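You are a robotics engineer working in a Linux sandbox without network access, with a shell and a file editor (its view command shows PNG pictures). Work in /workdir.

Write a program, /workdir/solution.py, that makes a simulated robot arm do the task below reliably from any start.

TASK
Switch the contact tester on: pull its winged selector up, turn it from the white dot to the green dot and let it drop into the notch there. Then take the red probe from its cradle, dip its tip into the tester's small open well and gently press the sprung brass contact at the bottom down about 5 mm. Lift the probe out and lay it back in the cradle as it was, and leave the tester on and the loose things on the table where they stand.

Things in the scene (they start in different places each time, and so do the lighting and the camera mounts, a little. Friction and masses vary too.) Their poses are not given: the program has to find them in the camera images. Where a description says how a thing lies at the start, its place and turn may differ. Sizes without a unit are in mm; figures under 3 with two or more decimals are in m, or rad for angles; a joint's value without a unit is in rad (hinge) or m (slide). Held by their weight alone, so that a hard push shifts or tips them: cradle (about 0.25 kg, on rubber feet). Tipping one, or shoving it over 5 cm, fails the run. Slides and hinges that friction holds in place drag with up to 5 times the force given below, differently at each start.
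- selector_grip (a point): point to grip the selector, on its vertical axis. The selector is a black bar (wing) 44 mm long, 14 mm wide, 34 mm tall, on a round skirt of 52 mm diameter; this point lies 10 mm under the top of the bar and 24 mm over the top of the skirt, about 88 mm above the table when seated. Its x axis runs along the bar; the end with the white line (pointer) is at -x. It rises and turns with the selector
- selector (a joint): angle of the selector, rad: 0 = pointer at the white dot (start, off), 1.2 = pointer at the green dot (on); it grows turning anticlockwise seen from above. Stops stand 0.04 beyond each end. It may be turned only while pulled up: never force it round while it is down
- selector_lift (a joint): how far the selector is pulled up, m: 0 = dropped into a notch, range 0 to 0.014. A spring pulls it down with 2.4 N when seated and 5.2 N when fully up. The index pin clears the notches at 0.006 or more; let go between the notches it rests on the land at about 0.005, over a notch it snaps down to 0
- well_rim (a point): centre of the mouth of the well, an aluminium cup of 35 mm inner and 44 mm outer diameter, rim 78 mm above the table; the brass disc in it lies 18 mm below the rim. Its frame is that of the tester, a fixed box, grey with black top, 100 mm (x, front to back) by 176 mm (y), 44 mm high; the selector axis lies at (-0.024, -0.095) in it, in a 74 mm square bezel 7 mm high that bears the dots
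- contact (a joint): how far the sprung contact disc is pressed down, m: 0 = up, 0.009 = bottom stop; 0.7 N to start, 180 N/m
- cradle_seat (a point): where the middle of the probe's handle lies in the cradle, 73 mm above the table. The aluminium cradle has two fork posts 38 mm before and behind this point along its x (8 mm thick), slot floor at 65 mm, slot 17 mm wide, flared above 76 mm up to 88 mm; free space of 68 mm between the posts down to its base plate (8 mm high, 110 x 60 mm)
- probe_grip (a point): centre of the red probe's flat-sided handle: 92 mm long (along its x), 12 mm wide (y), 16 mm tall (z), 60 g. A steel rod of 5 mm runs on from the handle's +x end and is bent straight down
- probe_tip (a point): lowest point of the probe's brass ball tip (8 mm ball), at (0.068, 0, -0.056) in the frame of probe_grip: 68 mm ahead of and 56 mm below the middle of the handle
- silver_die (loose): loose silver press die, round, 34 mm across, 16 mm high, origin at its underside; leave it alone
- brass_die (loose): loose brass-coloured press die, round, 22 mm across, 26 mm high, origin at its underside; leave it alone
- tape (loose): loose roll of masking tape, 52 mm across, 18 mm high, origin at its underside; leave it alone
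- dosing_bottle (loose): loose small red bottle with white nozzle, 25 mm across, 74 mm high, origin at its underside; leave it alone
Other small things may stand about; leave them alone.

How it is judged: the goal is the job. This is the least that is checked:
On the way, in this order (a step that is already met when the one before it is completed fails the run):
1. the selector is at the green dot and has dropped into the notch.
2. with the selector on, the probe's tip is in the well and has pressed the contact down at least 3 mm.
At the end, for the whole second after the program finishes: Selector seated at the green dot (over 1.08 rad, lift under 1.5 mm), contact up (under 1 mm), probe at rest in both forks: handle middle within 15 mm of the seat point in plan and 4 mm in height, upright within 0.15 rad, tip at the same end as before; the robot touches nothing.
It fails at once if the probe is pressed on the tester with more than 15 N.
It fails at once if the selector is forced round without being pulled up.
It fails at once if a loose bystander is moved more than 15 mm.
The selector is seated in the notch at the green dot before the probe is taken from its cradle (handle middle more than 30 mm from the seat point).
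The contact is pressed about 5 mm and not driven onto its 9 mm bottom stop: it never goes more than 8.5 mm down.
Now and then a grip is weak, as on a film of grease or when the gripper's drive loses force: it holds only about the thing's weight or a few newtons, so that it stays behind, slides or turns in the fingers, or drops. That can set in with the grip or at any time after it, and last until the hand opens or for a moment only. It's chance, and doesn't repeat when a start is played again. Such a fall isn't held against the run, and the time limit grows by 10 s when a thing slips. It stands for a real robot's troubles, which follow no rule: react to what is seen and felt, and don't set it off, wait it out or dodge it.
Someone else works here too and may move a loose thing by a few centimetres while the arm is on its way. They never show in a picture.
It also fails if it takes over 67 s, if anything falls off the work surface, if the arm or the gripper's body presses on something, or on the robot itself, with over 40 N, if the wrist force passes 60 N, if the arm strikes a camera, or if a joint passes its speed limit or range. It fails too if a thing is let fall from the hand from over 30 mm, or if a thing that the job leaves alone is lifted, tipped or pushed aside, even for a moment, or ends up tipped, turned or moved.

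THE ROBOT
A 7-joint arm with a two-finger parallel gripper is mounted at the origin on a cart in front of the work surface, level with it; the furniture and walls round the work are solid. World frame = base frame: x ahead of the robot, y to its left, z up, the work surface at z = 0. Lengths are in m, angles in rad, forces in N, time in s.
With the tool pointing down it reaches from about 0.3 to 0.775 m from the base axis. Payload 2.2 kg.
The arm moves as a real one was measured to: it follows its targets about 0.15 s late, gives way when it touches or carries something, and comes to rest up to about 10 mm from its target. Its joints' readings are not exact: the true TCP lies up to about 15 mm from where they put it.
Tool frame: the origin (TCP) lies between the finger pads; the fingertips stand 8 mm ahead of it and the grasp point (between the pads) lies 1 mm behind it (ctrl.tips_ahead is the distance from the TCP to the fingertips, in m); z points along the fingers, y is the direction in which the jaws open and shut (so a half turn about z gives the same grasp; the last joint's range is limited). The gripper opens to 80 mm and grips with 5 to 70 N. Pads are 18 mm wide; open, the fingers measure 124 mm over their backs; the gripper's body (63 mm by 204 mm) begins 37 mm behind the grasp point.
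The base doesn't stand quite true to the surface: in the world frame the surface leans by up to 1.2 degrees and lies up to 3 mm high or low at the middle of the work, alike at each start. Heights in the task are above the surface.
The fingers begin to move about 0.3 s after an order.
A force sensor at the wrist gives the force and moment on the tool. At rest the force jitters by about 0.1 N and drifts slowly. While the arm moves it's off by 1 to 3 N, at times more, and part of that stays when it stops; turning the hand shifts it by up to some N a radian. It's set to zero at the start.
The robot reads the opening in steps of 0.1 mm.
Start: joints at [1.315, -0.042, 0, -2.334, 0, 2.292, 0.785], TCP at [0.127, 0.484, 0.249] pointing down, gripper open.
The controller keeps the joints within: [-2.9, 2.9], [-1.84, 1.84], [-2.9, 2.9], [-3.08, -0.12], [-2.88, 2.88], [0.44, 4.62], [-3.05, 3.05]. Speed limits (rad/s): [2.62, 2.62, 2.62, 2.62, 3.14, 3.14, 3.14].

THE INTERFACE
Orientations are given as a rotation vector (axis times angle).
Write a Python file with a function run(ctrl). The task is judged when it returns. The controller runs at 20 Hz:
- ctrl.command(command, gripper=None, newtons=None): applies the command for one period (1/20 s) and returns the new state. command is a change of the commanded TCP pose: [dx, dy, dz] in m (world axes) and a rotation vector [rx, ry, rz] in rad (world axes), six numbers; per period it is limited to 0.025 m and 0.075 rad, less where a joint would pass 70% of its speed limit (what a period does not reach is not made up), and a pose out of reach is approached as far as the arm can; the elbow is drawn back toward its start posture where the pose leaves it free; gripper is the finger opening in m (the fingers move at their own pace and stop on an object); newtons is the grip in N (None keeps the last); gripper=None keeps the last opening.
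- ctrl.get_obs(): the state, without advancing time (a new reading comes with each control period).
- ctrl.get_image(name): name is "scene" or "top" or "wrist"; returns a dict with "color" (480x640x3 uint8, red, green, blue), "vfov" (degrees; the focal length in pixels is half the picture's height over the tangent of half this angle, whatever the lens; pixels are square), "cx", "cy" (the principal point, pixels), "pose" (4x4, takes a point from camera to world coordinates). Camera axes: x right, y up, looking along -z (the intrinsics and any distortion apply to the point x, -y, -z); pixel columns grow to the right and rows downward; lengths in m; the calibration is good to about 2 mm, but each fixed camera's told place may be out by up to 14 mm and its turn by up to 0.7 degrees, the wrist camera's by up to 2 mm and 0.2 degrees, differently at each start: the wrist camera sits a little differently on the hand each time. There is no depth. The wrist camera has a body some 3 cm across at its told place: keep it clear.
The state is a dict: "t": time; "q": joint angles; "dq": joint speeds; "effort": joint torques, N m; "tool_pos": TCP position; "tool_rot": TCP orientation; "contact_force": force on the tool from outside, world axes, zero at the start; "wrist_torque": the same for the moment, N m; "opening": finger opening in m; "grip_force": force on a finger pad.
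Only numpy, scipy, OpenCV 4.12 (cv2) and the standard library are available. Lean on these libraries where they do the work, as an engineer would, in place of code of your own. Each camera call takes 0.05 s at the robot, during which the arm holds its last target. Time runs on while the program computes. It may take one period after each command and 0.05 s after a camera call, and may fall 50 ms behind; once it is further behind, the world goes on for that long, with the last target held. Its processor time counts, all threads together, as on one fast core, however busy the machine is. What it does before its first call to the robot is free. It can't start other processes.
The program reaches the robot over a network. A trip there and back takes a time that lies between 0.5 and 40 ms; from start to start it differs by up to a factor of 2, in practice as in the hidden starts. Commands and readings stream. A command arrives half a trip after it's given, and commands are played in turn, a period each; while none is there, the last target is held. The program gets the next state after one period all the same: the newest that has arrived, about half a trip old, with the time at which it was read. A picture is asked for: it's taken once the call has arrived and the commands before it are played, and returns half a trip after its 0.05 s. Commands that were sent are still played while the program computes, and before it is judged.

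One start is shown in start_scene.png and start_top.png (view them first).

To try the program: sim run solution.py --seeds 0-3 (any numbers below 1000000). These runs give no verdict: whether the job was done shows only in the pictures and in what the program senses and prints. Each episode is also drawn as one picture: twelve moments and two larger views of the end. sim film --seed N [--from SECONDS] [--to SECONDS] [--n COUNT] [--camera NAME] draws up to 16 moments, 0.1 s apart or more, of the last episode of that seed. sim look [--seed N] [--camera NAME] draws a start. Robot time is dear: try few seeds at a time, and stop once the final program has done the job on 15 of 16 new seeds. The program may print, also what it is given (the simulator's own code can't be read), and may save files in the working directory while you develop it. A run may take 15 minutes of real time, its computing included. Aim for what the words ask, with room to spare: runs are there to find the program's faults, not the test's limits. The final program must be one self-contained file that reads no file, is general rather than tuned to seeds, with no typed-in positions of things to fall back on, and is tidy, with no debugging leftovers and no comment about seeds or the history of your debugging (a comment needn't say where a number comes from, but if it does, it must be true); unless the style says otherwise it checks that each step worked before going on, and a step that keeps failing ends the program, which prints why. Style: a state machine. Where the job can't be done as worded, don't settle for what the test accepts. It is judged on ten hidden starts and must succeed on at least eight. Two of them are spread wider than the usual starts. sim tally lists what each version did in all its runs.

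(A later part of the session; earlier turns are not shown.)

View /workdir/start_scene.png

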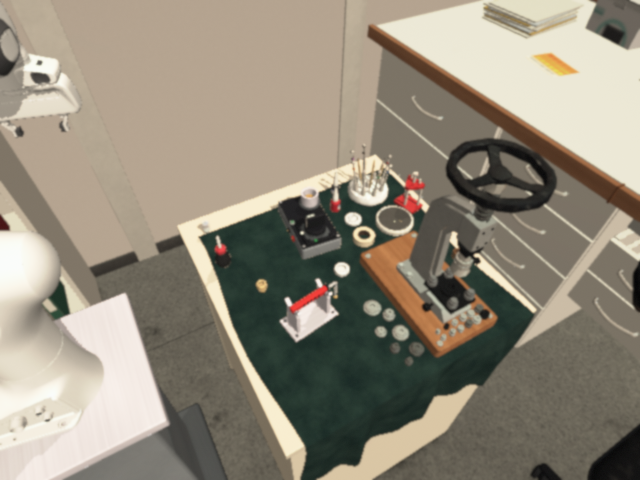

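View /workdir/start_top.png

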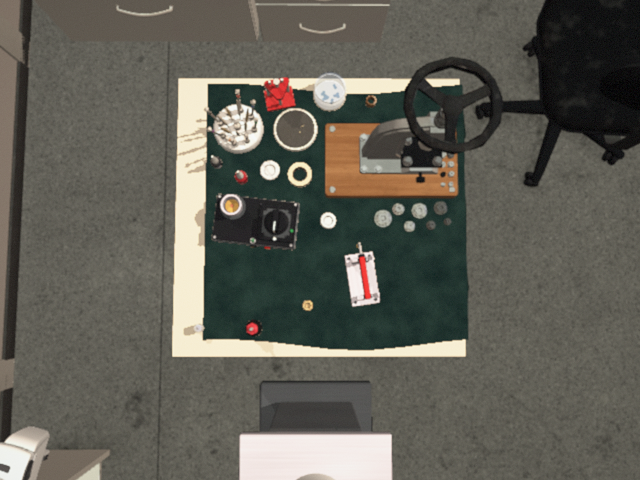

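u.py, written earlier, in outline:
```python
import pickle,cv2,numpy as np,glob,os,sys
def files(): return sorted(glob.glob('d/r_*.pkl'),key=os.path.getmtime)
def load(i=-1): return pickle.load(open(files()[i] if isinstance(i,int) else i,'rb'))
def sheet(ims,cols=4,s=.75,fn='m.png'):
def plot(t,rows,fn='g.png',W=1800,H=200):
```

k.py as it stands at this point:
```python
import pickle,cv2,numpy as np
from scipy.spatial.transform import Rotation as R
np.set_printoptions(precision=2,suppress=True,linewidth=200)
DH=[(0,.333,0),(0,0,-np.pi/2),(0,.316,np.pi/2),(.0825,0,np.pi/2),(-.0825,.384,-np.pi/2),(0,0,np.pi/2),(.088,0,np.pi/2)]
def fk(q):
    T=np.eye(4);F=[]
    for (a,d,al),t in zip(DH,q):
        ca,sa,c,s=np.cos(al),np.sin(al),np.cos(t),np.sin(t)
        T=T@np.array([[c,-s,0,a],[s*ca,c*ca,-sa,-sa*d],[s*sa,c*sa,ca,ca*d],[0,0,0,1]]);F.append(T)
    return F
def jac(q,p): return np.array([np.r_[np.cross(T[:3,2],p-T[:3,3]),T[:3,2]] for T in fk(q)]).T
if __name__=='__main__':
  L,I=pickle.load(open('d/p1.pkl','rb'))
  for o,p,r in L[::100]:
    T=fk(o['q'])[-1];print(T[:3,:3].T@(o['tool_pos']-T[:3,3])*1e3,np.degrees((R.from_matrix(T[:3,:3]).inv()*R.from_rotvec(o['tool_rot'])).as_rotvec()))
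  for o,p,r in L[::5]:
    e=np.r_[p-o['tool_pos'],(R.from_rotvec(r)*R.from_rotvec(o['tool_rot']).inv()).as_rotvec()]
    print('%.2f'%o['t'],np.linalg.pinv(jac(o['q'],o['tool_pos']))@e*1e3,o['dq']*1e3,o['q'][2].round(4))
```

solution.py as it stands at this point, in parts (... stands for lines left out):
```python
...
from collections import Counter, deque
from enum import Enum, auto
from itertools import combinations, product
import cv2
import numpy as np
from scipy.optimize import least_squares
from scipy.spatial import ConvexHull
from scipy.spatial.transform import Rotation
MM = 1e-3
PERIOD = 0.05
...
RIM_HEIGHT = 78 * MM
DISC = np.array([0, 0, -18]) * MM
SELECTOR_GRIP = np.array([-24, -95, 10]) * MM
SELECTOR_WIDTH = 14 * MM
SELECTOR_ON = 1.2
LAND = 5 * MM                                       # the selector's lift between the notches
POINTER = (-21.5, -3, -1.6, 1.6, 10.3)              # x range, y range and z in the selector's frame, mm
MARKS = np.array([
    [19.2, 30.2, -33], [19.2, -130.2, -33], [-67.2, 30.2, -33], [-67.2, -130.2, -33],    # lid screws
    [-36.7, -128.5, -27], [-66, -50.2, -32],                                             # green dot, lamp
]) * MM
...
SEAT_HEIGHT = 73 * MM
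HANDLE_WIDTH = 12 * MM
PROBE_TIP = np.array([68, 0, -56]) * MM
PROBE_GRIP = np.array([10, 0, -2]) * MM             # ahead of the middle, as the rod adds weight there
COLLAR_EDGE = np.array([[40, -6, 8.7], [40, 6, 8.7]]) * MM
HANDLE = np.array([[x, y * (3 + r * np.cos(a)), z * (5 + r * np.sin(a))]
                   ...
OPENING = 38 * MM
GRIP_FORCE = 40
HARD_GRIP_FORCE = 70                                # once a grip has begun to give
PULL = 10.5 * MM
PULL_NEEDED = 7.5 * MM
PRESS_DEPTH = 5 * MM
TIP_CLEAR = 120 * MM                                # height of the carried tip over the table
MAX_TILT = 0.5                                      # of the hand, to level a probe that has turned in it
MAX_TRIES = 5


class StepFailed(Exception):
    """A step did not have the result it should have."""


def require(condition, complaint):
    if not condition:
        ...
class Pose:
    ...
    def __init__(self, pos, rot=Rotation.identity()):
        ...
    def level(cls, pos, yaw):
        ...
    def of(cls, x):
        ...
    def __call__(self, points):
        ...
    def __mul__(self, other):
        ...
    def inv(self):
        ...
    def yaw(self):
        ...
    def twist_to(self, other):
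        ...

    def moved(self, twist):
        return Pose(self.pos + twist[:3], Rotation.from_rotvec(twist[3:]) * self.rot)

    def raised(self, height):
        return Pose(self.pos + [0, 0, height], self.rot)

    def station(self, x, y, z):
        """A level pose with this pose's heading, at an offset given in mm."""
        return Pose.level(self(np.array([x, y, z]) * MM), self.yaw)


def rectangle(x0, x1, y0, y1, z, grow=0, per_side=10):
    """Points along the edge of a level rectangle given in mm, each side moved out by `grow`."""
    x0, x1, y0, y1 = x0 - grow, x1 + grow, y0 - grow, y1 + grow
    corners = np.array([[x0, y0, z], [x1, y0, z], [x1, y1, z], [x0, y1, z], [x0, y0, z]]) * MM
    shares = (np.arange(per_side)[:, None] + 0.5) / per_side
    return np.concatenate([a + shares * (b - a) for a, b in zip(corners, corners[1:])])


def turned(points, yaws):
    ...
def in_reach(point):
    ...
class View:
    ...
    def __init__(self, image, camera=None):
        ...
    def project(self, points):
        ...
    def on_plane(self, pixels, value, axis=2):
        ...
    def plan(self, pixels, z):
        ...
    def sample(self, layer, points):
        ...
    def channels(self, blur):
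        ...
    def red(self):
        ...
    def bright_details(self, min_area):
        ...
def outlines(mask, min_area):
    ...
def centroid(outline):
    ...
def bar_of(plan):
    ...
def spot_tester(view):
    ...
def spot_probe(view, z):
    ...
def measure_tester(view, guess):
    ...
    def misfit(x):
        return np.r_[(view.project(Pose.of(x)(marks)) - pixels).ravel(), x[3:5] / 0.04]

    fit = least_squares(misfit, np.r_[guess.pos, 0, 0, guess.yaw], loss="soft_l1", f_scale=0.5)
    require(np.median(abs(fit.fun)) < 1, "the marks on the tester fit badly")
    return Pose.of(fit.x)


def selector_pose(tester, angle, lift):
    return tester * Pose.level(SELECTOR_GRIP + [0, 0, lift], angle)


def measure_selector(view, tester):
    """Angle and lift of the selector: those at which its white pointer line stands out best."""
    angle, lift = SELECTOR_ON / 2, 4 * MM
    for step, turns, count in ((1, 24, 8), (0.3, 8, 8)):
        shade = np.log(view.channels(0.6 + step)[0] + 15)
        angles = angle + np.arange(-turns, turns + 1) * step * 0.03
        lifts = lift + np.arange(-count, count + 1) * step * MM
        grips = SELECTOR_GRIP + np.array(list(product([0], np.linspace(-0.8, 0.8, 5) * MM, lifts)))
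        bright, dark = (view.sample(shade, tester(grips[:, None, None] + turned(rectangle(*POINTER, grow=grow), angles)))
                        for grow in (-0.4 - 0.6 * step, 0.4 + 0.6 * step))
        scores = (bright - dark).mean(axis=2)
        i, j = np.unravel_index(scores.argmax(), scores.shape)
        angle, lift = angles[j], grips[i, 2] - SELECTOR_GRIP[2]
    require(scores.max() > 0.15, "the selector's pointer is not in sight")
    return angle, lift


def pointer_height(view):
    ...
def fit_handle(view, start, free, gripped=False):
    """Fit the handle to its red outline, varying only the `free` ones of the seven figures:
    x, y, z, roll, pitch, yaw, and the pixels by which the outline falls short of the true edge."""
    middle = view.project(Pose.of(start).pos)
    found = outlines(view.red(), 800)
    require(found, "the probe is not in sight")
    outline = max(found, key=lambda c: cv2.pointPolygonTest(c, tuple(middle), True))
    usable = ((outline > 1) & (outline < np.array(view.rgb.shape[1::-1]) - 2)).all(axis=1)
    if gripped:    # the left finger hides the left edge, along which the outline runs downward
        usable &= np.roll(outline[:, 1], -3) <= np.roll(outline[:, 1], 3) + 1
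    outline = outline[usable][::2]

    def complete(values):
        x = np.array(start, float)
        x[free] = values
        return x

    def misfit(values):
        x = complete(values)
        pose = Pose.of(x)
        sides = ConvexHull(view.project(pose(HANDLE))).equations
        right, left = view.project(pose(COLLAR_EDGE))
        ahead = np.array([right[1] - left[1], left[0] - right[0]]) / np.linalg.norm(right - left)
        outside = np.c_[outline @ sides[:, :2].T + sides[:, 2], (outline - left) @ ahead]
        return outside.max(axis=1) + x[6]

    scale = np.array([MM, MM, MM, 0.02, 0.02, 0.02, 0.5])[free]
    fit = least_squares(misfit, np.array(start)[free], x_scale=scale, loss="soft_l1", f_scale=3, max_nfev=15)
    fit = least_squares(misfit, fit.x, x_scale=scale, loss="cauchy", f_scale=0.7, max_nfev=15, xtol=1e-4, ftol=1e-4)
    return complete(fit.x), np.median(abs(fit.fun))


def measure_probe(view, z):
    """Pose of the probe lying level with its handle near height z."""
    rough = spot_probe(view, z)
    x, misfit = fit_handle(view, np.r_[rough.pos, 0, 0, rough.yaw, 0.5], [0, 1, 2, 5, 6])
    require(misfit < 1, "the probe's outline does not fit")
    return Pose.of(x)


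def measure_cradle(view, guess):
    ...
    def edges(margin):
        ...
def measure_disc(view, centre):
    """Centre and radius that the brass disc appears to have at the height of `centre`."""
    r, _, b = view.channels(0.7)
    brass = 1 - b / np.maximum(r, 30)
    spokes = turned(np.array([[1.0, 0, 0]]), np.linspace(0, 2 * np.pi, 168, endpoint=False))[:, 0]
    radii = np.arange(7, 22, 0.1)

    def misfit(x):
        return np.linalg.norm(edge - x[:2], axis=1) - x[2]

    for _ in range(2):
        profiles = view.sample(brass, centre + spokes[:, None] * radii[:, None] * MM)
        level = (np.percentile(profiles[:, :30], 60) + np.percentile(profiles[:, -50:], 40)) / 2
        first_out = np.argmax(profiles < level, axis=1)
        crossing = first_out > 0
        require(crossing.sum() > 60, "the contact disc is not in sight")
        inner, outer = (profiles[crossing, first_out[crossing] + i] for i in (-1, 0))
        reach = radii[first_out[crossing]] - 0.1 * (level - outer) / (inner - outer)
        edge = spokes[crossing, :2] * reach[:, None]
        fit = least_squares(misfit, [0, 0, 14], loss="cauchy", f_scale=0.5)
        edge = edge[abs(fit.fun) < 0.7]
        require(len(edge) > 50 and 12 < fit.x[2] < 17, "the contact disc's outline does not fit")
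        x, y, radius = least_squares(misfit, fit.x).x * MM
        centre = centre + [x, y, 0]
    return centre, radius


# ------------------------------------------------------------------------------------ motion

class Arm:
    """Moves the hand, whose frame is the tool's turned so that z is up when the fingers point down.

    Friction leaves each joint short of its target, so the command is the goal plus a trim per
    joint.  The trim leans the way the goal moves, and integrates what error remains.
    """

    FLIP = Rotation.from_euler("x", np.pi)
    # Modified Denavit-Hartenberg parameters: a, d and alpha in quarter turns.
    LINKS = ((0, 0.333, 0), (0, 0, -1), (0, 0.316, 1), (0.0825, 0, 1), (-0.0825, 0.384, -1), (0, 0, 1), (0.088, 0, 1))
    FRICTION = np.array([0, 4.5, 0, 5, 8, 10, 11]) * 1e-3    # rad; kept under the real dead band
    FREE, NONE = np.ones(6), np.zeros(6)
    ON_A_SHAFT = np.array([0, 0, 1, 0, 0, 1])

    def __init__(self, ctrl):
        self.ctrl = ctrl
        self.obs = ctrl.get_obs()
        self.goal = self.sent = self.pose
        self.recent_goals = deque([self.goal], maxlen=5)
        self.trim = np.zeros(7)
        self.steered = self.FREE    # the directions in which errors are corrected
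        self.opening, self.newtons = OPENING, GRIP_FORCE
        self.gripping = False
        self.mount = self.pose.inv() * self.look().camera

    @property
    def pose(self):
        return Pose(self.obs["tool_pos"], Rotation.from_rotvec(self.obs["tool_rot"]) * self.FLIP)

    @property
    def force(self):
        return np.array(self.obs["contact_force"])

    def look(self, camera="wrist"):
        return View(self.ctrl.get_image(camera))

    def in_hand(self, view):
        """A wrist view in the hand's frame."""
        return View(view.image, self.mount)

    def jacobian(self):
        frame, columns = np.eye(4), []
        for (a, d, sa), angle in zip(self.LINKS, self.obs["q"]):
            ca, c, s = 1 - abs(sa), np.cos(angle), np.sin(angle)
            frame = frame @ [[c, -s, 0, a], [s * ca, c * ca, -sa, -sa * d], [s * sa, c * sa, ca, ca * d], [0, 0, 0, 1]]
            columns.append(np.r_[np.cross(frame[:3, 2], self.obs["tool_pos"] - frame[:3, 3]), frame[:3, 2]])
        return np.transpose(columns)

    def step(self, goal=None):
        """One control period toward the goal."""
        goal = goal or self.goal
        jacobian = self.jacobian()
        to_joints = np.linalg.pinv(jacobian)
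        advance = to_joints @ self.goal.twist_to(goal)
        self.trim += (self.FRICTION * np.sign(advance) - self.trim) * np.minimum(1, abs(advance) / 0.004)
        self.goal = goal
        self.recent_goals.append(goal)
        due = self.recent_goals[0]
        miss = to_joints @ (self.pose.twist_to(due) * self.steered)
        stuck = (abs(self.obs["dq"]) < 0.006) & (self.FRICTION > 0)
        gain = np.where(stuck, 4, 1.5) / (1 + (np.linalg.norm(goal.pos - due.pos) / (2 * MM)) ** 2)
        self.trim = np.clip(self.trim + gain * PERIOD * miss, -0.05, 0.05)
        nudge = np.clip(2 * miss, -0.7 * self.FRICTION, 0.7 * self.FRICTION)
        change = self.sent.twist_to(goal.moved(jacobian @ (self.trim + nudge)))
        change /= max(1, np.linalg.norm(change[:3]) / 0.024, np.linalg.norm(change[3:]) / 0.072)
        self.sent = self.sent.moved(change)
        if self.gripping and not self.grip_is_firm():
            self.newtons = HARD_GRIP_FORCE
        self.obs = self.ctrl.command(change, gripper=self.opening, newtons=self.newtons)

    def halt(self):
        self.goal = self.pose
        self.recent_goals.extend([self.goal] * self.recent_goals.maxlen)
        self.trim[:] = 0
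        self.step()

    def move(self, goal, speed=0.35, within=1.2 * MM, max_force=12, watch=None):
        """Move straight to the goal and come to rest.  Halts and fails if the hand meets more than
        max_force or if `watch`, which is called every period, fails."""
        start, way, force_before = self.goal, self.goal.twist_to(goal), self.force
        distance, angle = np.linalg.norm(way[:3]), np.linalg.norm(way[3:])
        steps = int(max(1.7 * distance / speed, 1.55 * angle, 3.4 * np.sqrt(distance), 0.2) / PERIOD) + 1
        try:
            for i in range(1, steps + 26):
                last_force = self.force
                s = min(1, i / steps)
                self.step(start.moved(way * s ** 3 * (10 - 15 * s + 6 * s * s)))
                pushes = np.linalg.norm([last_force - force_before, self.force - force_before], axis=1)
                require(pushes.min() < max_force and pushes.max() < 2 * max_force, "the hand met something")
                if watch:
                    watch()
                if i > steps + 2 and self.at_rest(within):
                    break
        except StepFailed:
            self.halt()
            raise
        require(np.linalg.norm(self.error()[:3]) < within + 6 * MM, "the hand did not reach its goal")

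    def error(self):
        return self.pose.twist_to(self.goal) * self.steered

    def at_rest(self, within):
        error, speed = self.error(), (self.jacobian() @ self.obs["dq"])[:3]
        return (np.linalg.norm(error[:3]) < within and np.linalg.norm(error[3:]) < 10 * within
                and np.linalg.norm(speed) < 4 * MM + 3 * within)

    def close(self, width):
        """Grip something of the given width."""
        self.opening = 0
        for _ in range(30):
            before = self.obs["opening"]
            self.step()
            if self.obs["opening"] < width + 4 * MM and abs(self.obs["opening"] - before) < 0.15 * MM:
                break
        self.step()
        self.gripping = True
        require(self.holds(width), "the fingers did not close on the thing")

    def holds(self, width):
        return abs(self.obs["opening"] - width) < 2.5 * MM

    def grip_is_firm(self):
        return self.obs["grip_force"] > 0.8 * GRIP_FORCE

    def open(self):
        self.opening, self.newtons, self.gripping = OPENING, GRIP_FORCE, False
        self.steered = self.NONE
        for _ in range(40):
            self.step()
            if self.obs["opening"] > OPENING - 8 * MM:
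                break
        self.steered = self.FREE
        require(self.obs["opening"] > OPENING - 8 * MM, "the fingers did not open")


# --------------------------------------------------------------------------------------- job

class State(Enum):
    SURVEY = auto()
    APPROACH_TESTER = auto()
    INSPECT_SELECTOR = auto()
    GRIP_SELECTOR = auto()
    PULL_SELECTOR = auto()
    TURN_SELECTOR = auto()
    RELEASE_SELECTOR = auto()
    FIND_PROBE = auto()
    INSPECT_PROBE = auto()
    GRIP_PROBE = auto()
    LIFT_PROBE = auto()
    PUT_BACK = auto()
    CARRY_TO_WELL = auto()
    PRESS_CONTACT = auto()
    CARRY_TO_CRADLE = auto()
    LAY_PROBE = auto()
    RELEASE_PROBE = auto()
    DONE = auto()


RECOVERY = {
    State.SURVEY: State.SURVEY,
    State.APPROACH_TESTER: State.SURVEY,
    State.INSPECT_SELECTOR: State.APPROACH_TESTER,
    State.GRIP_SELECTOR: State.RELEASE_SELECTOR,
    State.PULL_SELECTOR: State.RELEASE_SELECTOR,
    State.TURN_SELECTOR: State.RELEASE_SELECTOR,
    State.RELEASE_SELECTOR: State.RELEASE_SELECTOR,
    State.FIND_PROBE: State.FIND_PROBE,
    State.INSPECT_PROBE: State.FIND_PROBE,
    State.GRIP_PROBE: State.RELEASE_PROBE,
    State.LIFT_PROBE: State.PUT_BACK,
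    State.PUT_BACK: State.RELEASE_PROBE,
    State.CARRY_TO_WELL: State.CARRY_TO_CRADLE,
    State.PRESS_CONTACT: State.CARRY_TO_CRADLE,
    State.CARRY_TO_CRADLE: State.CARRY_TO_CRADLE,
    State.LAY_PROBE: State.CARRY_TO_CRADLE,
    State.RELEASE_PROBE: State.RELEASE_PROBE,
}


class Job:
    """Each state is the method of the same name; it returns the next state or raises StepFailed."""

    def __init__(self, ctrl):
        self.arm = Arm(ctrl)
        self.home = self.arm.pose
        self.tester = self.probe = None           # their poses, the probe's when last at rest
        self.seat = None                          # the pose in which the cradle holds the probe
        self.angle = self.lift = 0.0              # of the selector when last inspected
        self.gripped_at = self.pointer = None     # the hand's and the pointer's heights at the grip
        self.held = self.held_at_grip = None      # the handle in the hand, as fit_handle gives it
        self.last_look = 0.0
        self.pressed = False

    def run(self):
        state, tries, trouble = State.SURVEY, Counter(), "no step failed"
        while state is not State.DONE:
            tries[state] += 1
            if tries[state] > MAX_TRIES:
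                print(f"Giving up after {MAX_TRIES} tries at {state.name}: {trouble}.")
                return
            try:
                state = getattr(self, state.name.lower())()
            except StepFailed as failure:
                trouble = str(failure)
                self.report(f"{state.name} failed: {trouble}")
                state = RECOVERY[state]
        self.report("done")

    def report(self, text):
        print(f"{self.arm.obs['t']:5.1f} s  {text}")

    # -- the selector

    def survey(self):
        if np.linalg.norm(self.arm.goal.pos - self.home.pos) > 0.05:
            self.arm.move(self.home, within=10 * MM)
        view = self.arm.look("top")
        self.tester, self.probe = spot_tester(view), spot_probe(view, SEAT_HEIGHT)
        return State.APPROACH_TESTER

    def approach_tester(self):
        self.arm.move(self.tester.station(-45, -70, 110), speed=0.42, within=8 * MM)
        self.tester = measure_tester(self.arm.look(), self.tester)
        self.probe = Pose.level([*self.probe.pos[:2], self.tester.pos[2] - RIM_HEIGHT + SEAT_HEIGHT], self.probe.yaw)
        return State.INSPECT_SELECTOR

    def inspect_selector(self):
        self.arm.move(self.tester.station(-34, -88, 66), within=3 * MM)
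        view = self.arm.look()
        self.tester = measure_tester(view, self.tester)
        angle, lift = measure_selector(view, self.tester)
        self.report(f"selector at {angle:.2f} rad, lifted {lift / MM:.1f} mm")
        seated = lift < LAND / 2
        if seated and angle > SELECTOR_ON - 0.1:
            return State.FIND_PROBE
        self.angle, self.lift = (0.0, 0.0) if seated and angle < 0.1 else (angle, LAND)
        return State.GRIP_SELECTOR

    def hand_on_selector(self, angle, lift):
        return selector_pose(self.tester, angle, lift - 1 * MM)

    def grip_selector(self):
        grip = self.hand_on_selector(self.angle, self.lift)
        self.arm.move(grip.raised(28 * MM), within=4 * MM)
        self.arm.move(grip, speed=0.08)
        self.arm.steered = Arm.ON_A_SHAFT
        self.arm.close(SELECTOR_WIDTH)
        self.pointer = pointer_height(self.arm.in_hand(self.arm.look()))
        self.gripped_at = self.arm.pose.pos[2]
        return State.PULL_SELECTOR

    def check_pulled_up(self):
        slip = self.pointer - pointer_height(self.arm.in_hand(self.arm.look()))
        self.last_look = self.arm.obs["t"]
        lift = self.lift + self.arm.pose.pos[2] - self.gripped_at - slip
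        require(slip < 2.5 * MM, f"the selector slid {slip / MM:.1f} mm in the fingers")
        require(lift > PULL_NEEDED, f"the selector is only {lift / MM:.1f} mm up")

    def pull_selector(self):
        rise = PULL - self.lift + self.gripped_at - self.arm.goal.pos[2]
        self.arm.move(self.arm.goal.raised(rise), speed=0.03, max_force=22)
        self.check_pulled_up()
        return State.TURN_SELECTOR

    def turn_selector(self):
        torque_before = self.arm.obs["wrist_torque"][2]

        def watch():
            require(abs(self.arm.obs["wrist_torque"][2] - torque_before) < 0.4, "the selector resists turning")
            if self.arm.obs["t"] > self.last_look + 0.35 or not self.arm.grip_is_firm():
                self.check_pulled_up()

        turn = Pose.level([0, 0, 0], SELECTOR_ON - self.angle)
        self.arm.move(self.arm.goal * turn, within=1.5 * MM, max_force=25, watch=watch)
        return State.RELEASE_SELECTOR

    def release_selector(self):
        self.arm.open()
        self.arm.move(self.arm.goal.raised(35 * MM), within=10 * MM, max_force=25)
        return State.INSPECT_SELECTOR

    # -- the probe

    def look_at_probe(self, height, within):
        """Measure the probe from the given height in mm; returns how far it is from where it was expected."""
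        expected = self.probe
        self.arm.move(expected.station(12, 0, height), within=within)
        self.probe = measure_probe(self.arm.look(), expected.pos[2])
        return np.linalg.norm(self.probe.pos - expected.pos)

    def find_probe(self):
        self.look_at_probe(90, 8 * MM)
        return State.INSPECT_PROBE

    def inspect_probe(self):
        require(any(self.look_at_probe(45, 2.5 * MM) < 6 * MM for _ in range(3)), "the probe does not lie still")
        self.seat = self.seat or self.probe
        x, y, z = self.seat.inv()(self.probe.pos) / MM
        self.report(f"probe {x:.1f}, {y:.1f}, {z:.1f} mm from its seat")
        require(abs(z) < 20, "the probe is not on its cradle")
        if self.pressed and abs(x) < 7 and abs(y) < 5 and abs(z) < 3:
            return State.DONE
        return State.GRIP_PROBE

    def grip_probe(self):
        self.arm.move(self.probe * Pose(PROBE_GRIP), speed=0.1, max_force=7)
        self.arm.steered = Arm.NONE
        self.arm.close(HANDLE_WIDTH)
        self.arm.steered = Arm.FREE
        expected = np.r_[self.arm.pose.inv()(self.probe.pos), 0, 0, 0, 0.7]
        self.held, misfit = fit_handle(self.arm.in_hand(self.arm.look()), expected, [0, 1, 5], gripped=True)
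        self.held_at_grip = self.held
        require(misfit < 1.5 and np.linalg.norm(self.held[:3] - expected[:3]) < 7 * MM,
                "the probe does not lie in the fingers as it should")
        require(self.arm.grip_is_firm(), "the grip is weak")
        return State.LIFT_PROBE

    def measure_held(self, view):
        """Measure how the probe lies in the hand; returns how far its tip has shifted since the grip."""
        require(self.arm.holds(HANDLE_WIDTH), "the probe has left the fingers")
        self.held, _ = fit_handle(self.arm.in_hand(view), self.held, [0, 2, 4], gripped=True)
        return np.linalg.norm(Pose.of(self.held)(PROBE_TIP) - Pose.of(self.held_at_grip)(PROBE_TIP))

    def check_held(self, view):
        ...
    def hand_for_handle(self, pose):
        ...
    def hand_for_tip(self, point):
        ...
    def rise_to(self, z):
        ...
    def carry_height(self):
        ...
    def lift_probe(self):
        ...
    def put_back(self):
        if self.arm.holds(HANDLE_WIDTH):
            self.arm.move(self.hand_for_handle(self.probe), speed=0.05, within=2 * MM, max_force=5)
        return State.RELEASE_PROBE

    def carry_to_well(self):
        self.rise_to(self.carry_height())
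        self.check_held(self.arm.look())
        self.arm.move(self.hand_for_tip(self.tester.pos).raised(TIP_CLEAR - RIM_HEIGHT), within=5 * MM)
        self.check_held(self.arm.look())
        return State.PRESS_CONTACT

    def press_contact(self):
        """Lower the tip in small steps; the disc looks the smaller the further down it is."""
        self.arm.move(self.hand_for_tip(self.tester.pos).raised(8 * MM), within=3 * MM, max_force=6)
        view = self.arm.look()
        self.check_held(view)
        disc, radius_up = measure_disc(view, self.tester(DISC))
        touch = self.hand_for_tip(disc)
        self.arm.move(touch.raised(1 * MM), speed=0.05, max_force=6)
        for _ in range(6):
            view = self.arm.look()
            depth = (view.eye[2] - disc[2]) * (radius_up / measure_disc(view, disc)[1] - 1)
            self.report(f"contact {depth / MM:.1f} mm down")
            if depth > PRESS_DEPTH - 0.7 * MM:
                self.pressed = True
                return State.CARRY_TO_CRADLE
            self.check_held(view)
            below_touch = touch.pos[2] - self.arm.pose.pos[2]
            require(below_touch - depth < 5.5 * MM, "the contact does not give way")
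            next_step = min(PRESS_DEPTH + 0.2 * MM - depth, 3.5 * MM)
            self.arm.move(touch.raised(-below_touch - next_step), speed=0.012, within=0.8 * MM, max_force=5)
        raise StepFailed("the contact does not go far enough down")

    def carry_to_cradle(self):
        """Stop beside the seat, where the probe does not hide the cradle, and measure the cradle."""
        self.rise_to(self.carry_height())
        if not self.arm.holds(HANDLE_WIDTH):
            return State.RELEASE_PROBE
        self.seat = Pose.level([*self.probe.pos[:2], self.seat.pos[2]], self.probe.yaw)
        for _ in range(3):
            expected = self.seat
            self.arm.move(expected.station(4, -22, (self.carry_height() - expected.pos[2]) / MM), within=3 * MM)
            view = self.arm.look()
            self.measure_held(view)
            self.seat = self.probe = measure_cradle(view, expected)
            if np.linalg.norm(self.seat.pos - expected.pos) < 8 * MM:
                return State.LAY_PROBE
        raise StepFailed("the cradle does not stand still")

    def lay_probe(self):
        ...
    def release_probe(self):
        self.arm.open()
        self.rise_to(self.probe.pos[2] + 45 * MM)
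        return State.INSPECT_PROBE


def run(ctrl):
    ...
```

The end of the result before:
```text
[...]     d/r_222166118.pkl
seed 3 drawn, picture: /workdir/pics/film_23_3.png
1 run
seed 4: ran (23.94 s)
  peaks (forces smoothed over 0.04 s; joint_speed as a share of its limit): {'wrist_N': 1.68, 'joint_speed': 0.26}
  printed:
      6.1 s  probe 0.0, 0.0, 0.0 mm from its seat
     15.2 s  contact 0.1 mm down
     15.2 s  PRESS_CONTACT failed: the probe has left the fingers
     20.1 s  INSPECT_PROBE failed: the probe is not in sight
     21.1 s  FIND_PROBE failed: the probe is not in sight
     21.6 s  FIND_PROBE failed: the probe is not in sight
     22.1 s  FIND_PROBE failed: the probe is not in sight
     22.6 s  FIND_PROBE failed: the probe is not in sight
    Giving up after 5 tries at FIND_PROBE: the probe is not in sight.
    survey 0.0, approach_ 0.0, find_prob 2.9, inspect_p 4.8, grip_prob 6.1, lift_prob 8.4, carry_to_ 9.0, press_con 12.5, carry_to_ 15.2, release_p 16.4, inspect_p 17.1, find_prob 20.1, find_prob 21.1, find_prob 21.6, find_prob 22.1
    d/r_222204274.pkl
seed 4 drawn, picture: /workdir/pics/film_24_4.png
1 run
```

```bash
cd /workdir; python3 -c "
from u import *
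a=cv2.imread('pics/film_23_3.png')[675:];b=cv2.imread('pics/film_24_4.png')[675:];cv2.imwrite('m.png',np.vstack([a,b]))"; sim film --seed 4 --from 14 --to 17 --n 8 --camera wrist
```

View /workdir/m.png

```text
picture: /workdir/pics/part_0_4.png
```

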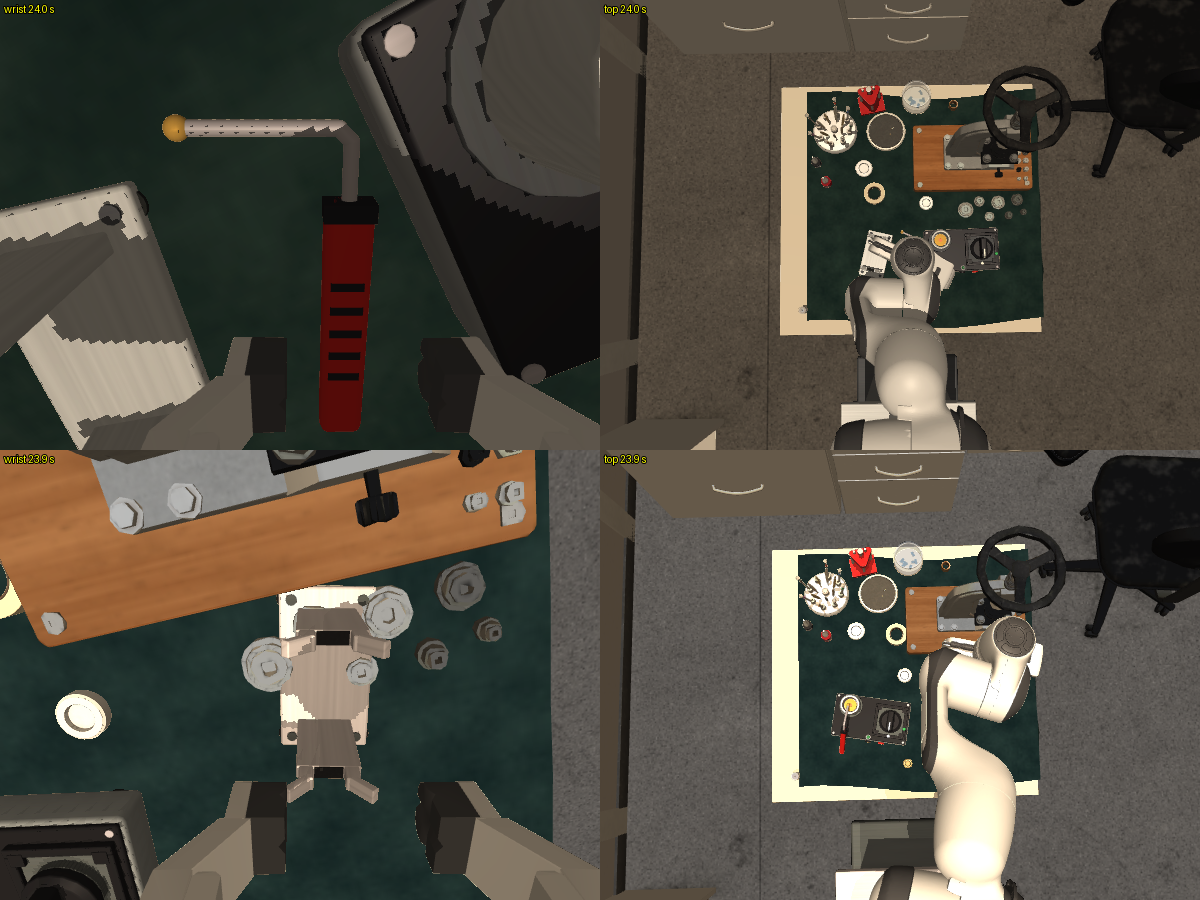

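View /workdir/pics/part_0_4.png

```bash
cd /workdir; sim film --seed 4 --from 22 --to 23 --n 1 --camera scene; ls -t pics | head -2
```

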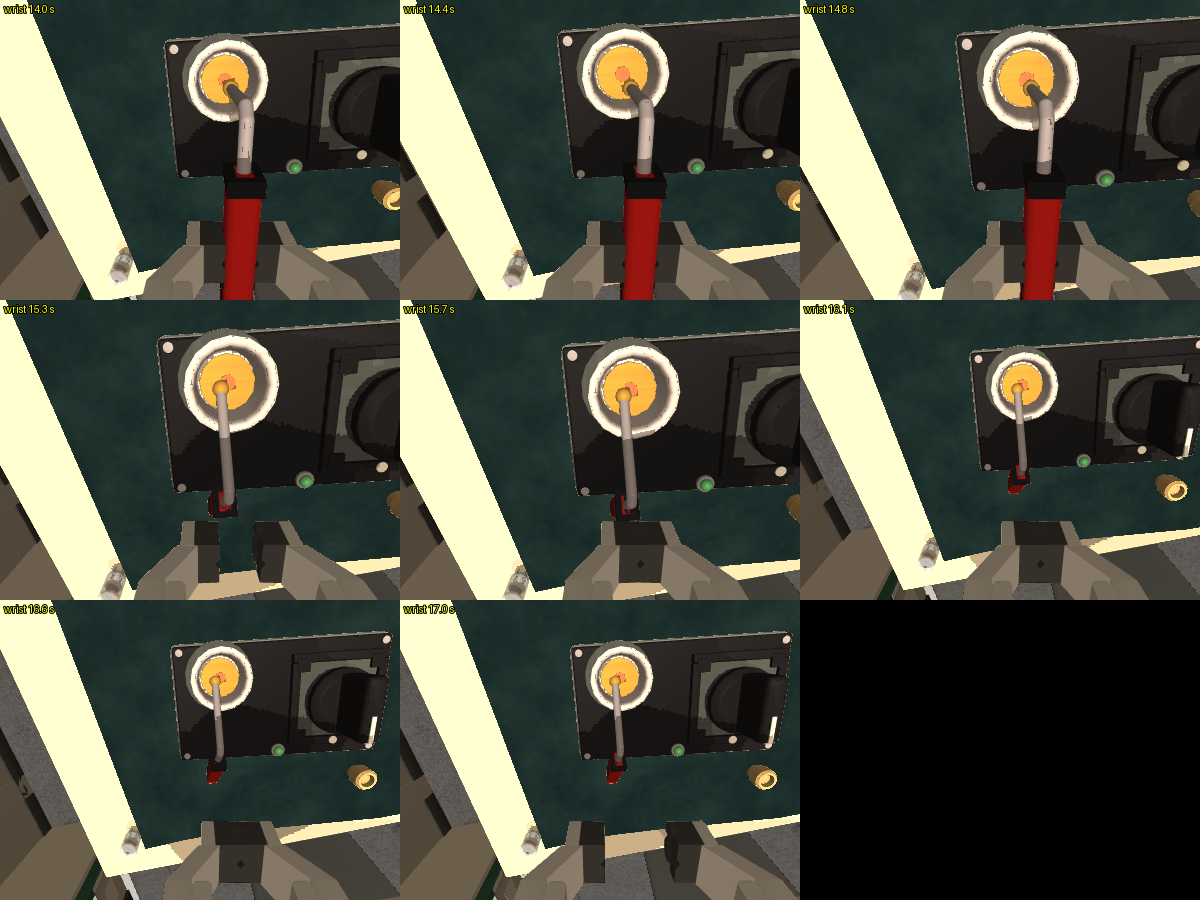

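```text
picture: /workdir/pics/part_1_4.png
part_1_4.png
part_0_4.png
```

```bash
cd /workdir; python3 - <<'E'
s=open('solution.py').read()
def rep(a,b,n=1):
    global s
    assert s.count(a)>=1,a
    s=s.replace(a,b)
a=s.index('    scale = np.array([MM, MM, MM, 0.02');b=s.index('    return complete(fit.x)')
s=s[:a]+'''    def solve(values, loss, f_scale):
        scale = np.array([MM, MM, MM, 0.02, 0.02, 0.02, 0.5])[free]
        return least_squares(misfit, values, x_scale=scale, loss=loss, f_scale=f_scale, max_nfev=15, ftol=1e-3)

    # Starting near ignores red things behind the handle; starting wide follows a large shift.
    near = np.array(start)[free]
    wide = solve(near, "soft_l1", 3).x
    fit = min((solve(values, "cauchy", 0.7) for values in (near, wide)), key=lambda result: result.cost)
'''+s[b:]
rep('''    require(misfit < 1, "the probe's outline does not fit")
''','''    require(abs(x[2] - z) < 20 * MM, "the probe is not on its cradle")
    require(misfit < 1, "the probe's outline does not fit")
''')
a=s.index('    def look_at_probe');b=s.index('    def grip_probe')
s=s[:a]+'''    def find_probe(self):
        self.arm.move(self.viewpoint(self.probe, 0, 0, 95), within=8 * MM)
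        self.probe = spot_probe(self.arm.look(), self.probe.pos[2])
        return State.INSPECT_PROBE

    def inspect_probe(self):
        """Measure the probe from just above, and again if it was not where it was expected."""
        for _ in range(3):
            expected = self.probe
            self.arm.move(self.viewpoint(expected, 8, 0, 48), within=2.5 * MM)
            self.probe = measure_probe(self.arm.look(), (self.seat or expected).pos[2])
            if np.linalg.norm(self.probe.pos - expected.pos) < 9 * MM:
                break
        else:
            raise StepFailed("the probe does not lie still")
        self.seat = self.seat or self.probe
        if self.pressed:
            x, y, z = self.seat.inv()(self.probe.pos) / MM
            self.report(f"probe {x:.1f}, {y:.1f}, {z:.1f} mm from its seat")
            if abs(x) < 7 and abs(y) < 5 and abs(z) < 3:
                return State.DONE
        return State.GRIP_PROBE

'''+s[b:]
rep('self.rise_to(self.probe.pos[2] + 45 * MM)','self.rise_to(self.probe.pos[2] + 48 * MM)')
rep('self.tester.station(-45, -70, 110)','self.viewpoint(self.tester, -45, -70, 110)');rep('self.tester.station(-34, -88, 66)','self.viewpoint(self.tester, -34, -88, 66)')
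rep('expected.station(4, -22, (self.carry_height() - expected.pos[2]) / MM), within=3 * MM)','self.viewpoint(expected, 4, -22, height), within=3 * MM)')
rep('''            expected = self.seat
''','''            expected = self.seat
            height = (self.carry_height() - expected.pos[2]) / MM
''')
a=s.index('\n    def station(');b=s.index('\n\ndef rectangle')
s=s[:a]+s[b:]
a=s.index('    def run(self):');b=s.index('    # -- the selector')
s=s[:a]+'''    def run(self):
        state, tries, failures, trouble = State.SURVEY, Counter(), Counter(), "its result did not last"
        while state is not State.DONE:
            tries[state] += 1
            if tries[state] > MAX_TRIES:
                self.report(f"giving up after {MAX_TRIES} tries at {state.name}: {trouble}")
                return
            self.sidestep = SIDESTEPS[failures[state] % len(SIDESTEPS)]
            try:
                state = getattr(self, state.name.lower())()
            except StepFailed as failure:
                failures[state] += 1
                trouble = str(failure)
                self.report(f"{state.name} failed: {trouble}")
                state = RECOVERY[state]
        self.report("done")

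    def report(self, text):
        print(f"{self.arm.obs['t']:5.1f} s  {text}")

    def viewpoint(self, thing, x, y, z):
        """A level hand pose that heads as the thing does, at an offset from it given in mm."""
        return Pose.level(thing(np.add([x, y, z], self.sidestep) * MM), thing.yaw)

'''+s[b:]
rep('''        self.last_look = 0.0
''','''        self.last_look = 0.0                      # when the pulled selector was last checked
        self.sidestep = SIDESTEPS[0]
''')
rep('''MAX_TRIES = 5
''','''MAX_TRIES = 5
SIDESTEPS = ((0, 0, 0), (-12, -8, 8), (0, 8, 15))   # mm; a look that failed is taken again from elsewhere
''')
rep('''        require(self.holds(width), "the fingers did not close on the thing")

    def holds(self, width):
        return abs(self.obs["opening"] - width) < 2.5 * MM
''','''        require(abs(self.obs["opening"] - width) < 2.5 * MM, "the fingers did not close on the thing")

    def holds_something(self):
        return self.obs["opening"] > 3 * MM
''')
rep('self.arm.holds(HANDLE_WIDTH)','self.arm.holds_something()')
a=s.index('    def hand_on_selector');b=s.index('    def grip_selector')
s=s[:a]+s[b:]
rep('grip = self.hand_on_selector(self.angle, self.lift)','grip = self.tester * Pose.level(SELECTOR_GRIP + [0, 0, self.lift - 1 * MM], self.angle)')
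a=s.index('def selector_pose');b=s.index('def measure_selector')
s=s[:a]+s[b:]
open('solution.py','w').write(s)
E
python3 - <<'E'
import k,numpy as np
from scipy.optimize import least_squares
for r in (.26,.28,.3,.32):
  for z in (.075,.115,.18):
    def f(x):
        T=k.fk([0,x[0],0,x[1],0,x[0]-x[1],0])[-1];p=T[:3,3]+T[:3,2]*.2112;return [p[0]-r,p[2]-z]
    x=least_squares(f,[0,-2.7]).x;print(r,z,x,x[0]-x[1])
E
cat solution.py rec.py > dev.py; sim run dev.py --seeds 16-25 | grep -v -e drawn -e survey -e printed
```

```text
0.26 0.075 [-0.13 -3.14] 3.0161817119616456
0.26 0.115 [-0.38 -3.16] 2.784811910967773
0.26 0.18 [-0.71 -3.13] 2.426658779948384
0.28 0.075 [-0.08 -3.08] 3.0000830133038883
0.28 0.115 [-0.31 -3.1 ] 2.7942541348481607
0.28 0.18 [-0.61 -3.07] 2.467598616101438
0.3 0.075 [-0.04 -3.02] 2.9815333226407525
0.3 0.115 [-0.24 -3.04] 2.796070265241207
0.3 0.18 [-0.52 -3.01] 2.496324297611096
0.32 0.075 [-0.   -2.96] 2.961108850094229
0.32 0.115 [-0.18 -2.98] 2.792293651698862
0.32 0.18 [-0.44 -2.96] 2.5156522187269252
seed 16: ran (41.25 s, 0.64 s of it while the program computed)
  peaks (forces smoothed over 0.04 s; joint_speed as a share of its limit): {'wrist_N': 7.7, 'joint_speed': 0.34}
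      4.8 s  selector at -0.01 rad, lifted -0.3 mm
     15.1 s  selector at 1.21 rad, lifted 0.1 mm
     28.2 s  contact 1.5 mm down
     29.8 s  contact 3.7 mm down
     30.2 s  contact 4.8 mm down
     39.7 s  probe 0.1, -0.9, 0.5 mm from its seat
     39.7 s  done
    d/r_222347108.pkl
seed 17: ran (39.27 s, 0.49 s of it while the program computed)
  peaks (forces smoothed over 0.04 s; joint_speed as a share of its limit): {'wrist_N': 5.72, 'joint_speed': 0.36}
      3.9 s  selector at 0.00 rad, lifted 0.0 mm
     15.1 s  selector at 1.21 rad, lifted 0.1 mm
     27.9 s  contact 1.1 mm down
     28.8 s  contact 4.9 mm down
     37.8 s  probe -0.0, -0.1, 0.7 mm from its seat
     37.8 s  done
    d/r_222338571.pkl
seed 18: ran (39.84 s, 0.48 s of it while the program computed)
  peaks (forces smoothed over 0.04 s; joint_speed as a share of its limit): {'wrist_N': 6.34, 'joint_speed': 0.37}
      4.1 s  selector at -0.01 rad, lifted -0.4 mm
     15.1 s  selector at 1.21 rad, lifted 0.4 mm
     27.0 s  contact -0.2 mm down
     28.2 s  contact 1.9 mm down
     29.5 s  contact 4.4 mm down
     38.4 s  probe 0.6, -1.0, 0.2 mm from its seat
     38.4 s  done
    d/r_222350961.pkl
seed 19: ran (41.23 s, 0.47 s of it while the program computed)
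  peaks (forces smoothed over 0.04 s; joint_speed as a share of its limit): {'wrist_N': 7.26, 'joint_speed': 0.35}
      4.9 s  selector at 0.01 rad, lifted 0.0 mm
     15.4 s  selector at 1.23 rad, lifted 0.7 mm
     28.2 s  contact -0.3 mm down
     29.7 s  contact 2.2 mm down
     31.4 s  contact 5.3 mm down
     39.8 s  probe -0.0, -0.9, -0.3 mm from its seat
     39.8 s  done
    d/r_222353993.pkl
seed 20: ran (50.14 s, 0.46 s of it while the program computed)
  peaks (forces smoothed over 0.04 s; joint_speed as a share of its limit): {'wrist_N': 5.3, 'joint_speed': 0.42}
      4.4 s  selector at 0.01 rad, lifted -0.1 mm
     15.2 s  selector at 1.23 rad, lifted 0.7 mm
     20.9 s  LIFT_PROBE failed: the grip has gone weak
     26.6 s  LIFT_PROBE failed: the probe's tip shifted 8 mm in the grip
     37.8 s  contact 0.0 mm down
     38.9 s  contact 2.2 mm down
     39.8 s  contact 4.6 mm down
     48.7 s  probe -0.8, -0.8, -0.2 mm from its seat
     48.7 s  done
    d/r_222413862.pkl
seed 21: ran (39.72 s, 0.53 s of it while the program computed)
  peaks (forces smoothed over 0.04 s; joint_speed as a share of its limit): {'wrist_N': 5.84, 'joint_speed': 0.36}
      4.1 s  selector at -0.01 rad, lifted 0.0 mm
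     15.4 s  selector at 1.22 rad, lifted 0.4 mm
     27.8 s  contact 2.0 mm down
     28.8 s  contact 4.7 mm down
     38.2 s  probe -0.4, -0.7, -0.7 mm from its seat
     38.2 s  done
    d/r_222401491.pkl
seed 22: ran (38.39 s, 0.43 s of it while the program computed)
  peaks (forces smoothed over 0.04 s; joint_speed as a share of its limit): {'wrist_N': 7.93, 'joint_speed': 0.34}
      4.8 s  selector at 0.01 rad, lifted 0.0 mm
     15.2 s  selector at 1.21 rad, lifted 0.1 mm
     26.6 s  contact 0.5 mm down
     28.1 s  contact 4.0 mm down
     28.6 s  contact 5.0 mm down
     36.9 s  probe -0.1, -0.6, 0.1 mm from its seat
     36.9 s  done
    d/r_222410055.pkl
seed 23: ran (39.94 s, 0.42 s of it while the program computed)
  peaks (forces smoothed over 0.04 s; joint_speed as a share of its limit): {'wrist_N': 6.27, 'joint_speed': 0.36}
      3.8 s  selector at 0.00 rad, lifted 0.0 mm
     14.7 s  selector at 1.23 rad, lifted 0.3 mm
     27.5 s  contact 2.0 mm down
     28.3 s  contact 4.7 mm down
     38.5 s  probe -0.2, -0.8, 0.5 mm from its seat
     38.5 s  done
    d/r_222411484.pkl
seed 24: ran (38.41 s, 0.47 s of it while the program computed)
  peaks (forces smoothed over 0.04 s; joint_speed as a share of its limit): {'wrist_N': 6.44, 'joint_speed': 0.37}
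      4.1 s  selector at -0.01 rad, lifted -0.4 mm
     15.2 s  selector at 1.21 rad, lifted 0.1 mm
     26.4 s  contact 0.4 mm down
     27.5 s  contact 2.2 mm down
     28.7 s  contact 4.9 mm down
     37.0 s  probe 0.1, -1.2, -0.1 mm from its seat
     37.0 s  done
    d/r_222455612.pkl
seed 25: ran (44.72 s, 0.42 s of it while the program computed)
  peaks (forces smoothed over 0.04 s; joint_speed as a share of its limit): {'wrist_N': 6.87, 'joint_speed': 0.35}
      4.1 s  selector at 0.00 rad, lifted 0.0 mm
     15.1 s  selector at 1.22 rad, lifted 0.4 mm
     21.1 s  LIFT_PROBE failed: the probe's tip shifted 7 mm in the grip
     32.9 s  contact 2.5 mm down
     34.5 s  contact 4.8 mm down
     43.3 s  probe -0.2, -0.3, 0.4 mm from its seat
     43.3 s  done
    d/r_222473545.pkl
10 run
```

```bash
cd /workdir; cat > scan.py <<'E'
from u import *
import solution
from solution import *
H=lambda o:Pose(o['tool_pos'],Rotation.from_rotvec(o['tool_rot'])*Arm.FLIP)
for f in files()[int(sys.argv[1]):]:
  L,I=load(f);g=np.array([o['grip_force'] for o in L]);op=np.array([o['opening'] for o in L])
  w=[i for i in range(2,len(L)-3) if g[i]<38 and g[i-1]>=38 and abs(op[i+3]-op[i-1])<.001]
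  F=lambda s:max([np.linalg.norm(o['contact_force']) for o in L if o['state']==s] or [0])
  mount=H(I[0]['obs']).inv()*View(I[0]).camera
  P=[]
  for i in I:
    if i['state'] in('grip_selector','pull_selector','turn_selector'):
      try:P.append(pointer_height(View(i,mount))*1e3)
      except StepFailed:P.append(np.nan)
  Z=[o['tool_pos'][2] for o in L if o['state']=='turn_selector'];z0=[i['obs']['tool_pos'][2] for i in I if i['state']=='grip_selector']
  Hd=[Pose.of(i['held'])(PROBE_TIP) for i in I if i['state'] in('press_contact','lay_probe','carry_to_cradle')]
  Mz=[o['wrist_torque'][2] for o in L if o['state']=='turn_selector']
  print(f[-8:-4],'F grip %.1f press %.1f lay %.1f'%(F('grip_probe'),F('press_contact'),F('lay_probe')),'ptr %.1f %.1f'%(P[0],P[0]-min(P)) if P else '','lift %.1f-%.1f Mz %.2f'%((min(Z)-z0[0])*1e3,(max(Z)-z0[0])*1e3,max(abs(np.array(Mz)-Mz[0]))) if Z else '','tipvar %.1f'%(np.linalg.norm(np.ptp(Hd,axis=0))*1e3) if Hd else '','q4 %.2f'%min(o['q'][3] for o in L),[(L[i]['state'],round(L[i]['t'],1),g[i:i+8].min().round(1)) for i in w])
E
python3 scan.py 5 | sed 's/np.float64//g'
```

```text
1189 F grip 2.2 press 2.1 lay 1.8 ptr 11.8 0.0 lift 9.5-10.1 Mz 0.07 tipvar 0.5 q4 -2.82 []
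5748 F grip 1.7 press 1.8 lay 2.0 ptr 12.1 0.0 lift 9.4-10.2 Mz 0.05 tipvar 0.7 q4 -2.84 []
7351 F grip 1.9 press 2.3 lay 3.0 ptr 11.8 0.0 lift 9.6-10.3 Mz 0.05 tipvar 0.5 q4 -2.68 []
2027 F grip 2.4 press 1.9 lay 3.0 ptr 11.5 0.0 lift 9.5-10.6 Mz 0.08 tipvar 7.4 q4 -2.72 [('lift_probe', 19.9, (18.3))]
5916 F grip 2.0 press 2.3 lay 2.2 ptr 12.1 0.3 lift 9.5-10.3 Mz 0.10 tipvar 1.2 q4 -3.02 [('lift_probe', 29.2, (4.3))]
6375 F grip 2.8 press 2.1 lay 2.0 ptr 12.1 0.0 lift 9.4-10.5 Mz 0.09 tipvar 1.0 q4 -2.56 []
7424 F grip 2.2 press 2.4 lay 3.3 ptr 12.3 0.3 lift 9.9-11.0 Mz 0.04 tipvar 0.7 q4 -2.49 []
8849 F grip 2.4 press 2.2 lay 2.8 ptr 12.1 0.3 lift 9.8-10.4 Mz 0.06 tipvar 0.9 q4 -2.66 []
9057 F grip 2.0 press 2.0 lay 2.2 ptr 12.1 0.0 lift 9.7-10.5 Mz 0.06 tipvar 1.4 q4 -2.57 [('lift_probe', 20.1, (1.5)), ('lift_probe', 25.2, (4.2))]
2982 F grip 0.0 press 0.0 lay 0.0    q4 -2.91 []
9354 F grip 2.2 press 1.2 lay 4.7 ptr 12.1 0.3 lift 9.6-10.5 Mz 0.04 tipvar 0.7 q4 -2.95 []
8350 F grip 2.5 press 3.1 lay 6.2 ptr 12.1 0.0 lift 9.5-10.4 Mz 0.07 tipvar 0.7 q4 -2.69 []
9421 F grip 1.8 press 1.7 lay 2.5 ptr 11.8 0.3 lift 9.5-10.4 Mz 0.06 tipvar 0.7 q4 -2.64 []
1623 F grip 1.6 press 2.0 lay 2.3 ptr 12.3 5.3 lift 9.6-13.2 Mz 0.08 tipvar 1.0 q4 -2.91 []
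9205 F grip 2.1 press 2.1 lay 2.0   tipvar 0.3 q4 -2.69 []
6118 F grip 2.1 press 0.0 lay 0.0    q4 -2.82 []
4274 F grip 2.3 press 2.0 lay 0.0   tipvar 0.1 q4 -2.68 []
8571 F grip 1.5 press 1.9 lay 2.4 ptr 12.6 0.0 lift 9.5-10.3 Mz 0.12 tipvar 0.5 q4 -2.63 []
7108 F grip 1.6 press 2.0 lay 2.4 ptr 11.5 0.0 lift 9.8-10.8 Mz 0.08 tipvar 0.8 q4 -2.75 []
0961 F grip 2.2 press 1.9 lay 3.3 ptr 12.1 0.0 lift 9.5-11.0 Mz 0.07 tipvar 0.4 q4 -2.90 []
3993 F grip 1.9 press 1.9 lay 2.1 ptr 11.8 0.0 lift 9.5-10.7 Mz 0.10 tipvar 1.3 q4 -2.75 []
1491 F grip 1.8 press 2.1 lay 2.9 ptr 12.3 0.0 lift 9.5-10.5 Mz 0.06 tipvar 0.5 q4 -2.58 []
0055 F grip 1.6 press 1.8 lay 2.4 ptr 11.8 0.3 lift 9.9-10.8 Mz 0.06 tipvar 0.5 q4 -2.70 []
1484 F grip 1.8 press 3.1 lay 3.1 ptr 12.3 0.0 lift 9.5-10.7 Mz 0.06 tipvar 0.7 q4 -2.55 []
3862 F grip 2.4 press 2.1 lay 2.5 ptr 13.4 0.1 lift 9.4-10.1 Mz 0.08 tipvar 0.6 q4 -2.97 [('lift_probe', 20.4, (10.6)), ('lift_probe', 26.1, (2.5))]
5612 F grip 1.7 press 1.6 lay 2.3 ptr 11.8 0.0 lift 9.6-10.6 Mz 0.09 tipvar 0.8 q4 -2.94 []
3545 F grip 1.2 press 1.8 lay 2.0 ptr 12.1 0.0 lift 9.9-10.6 Mz 0.08 tipvar 0.5 q4 -2.66 [('lift_probe', 20.5, (4.0))]
```

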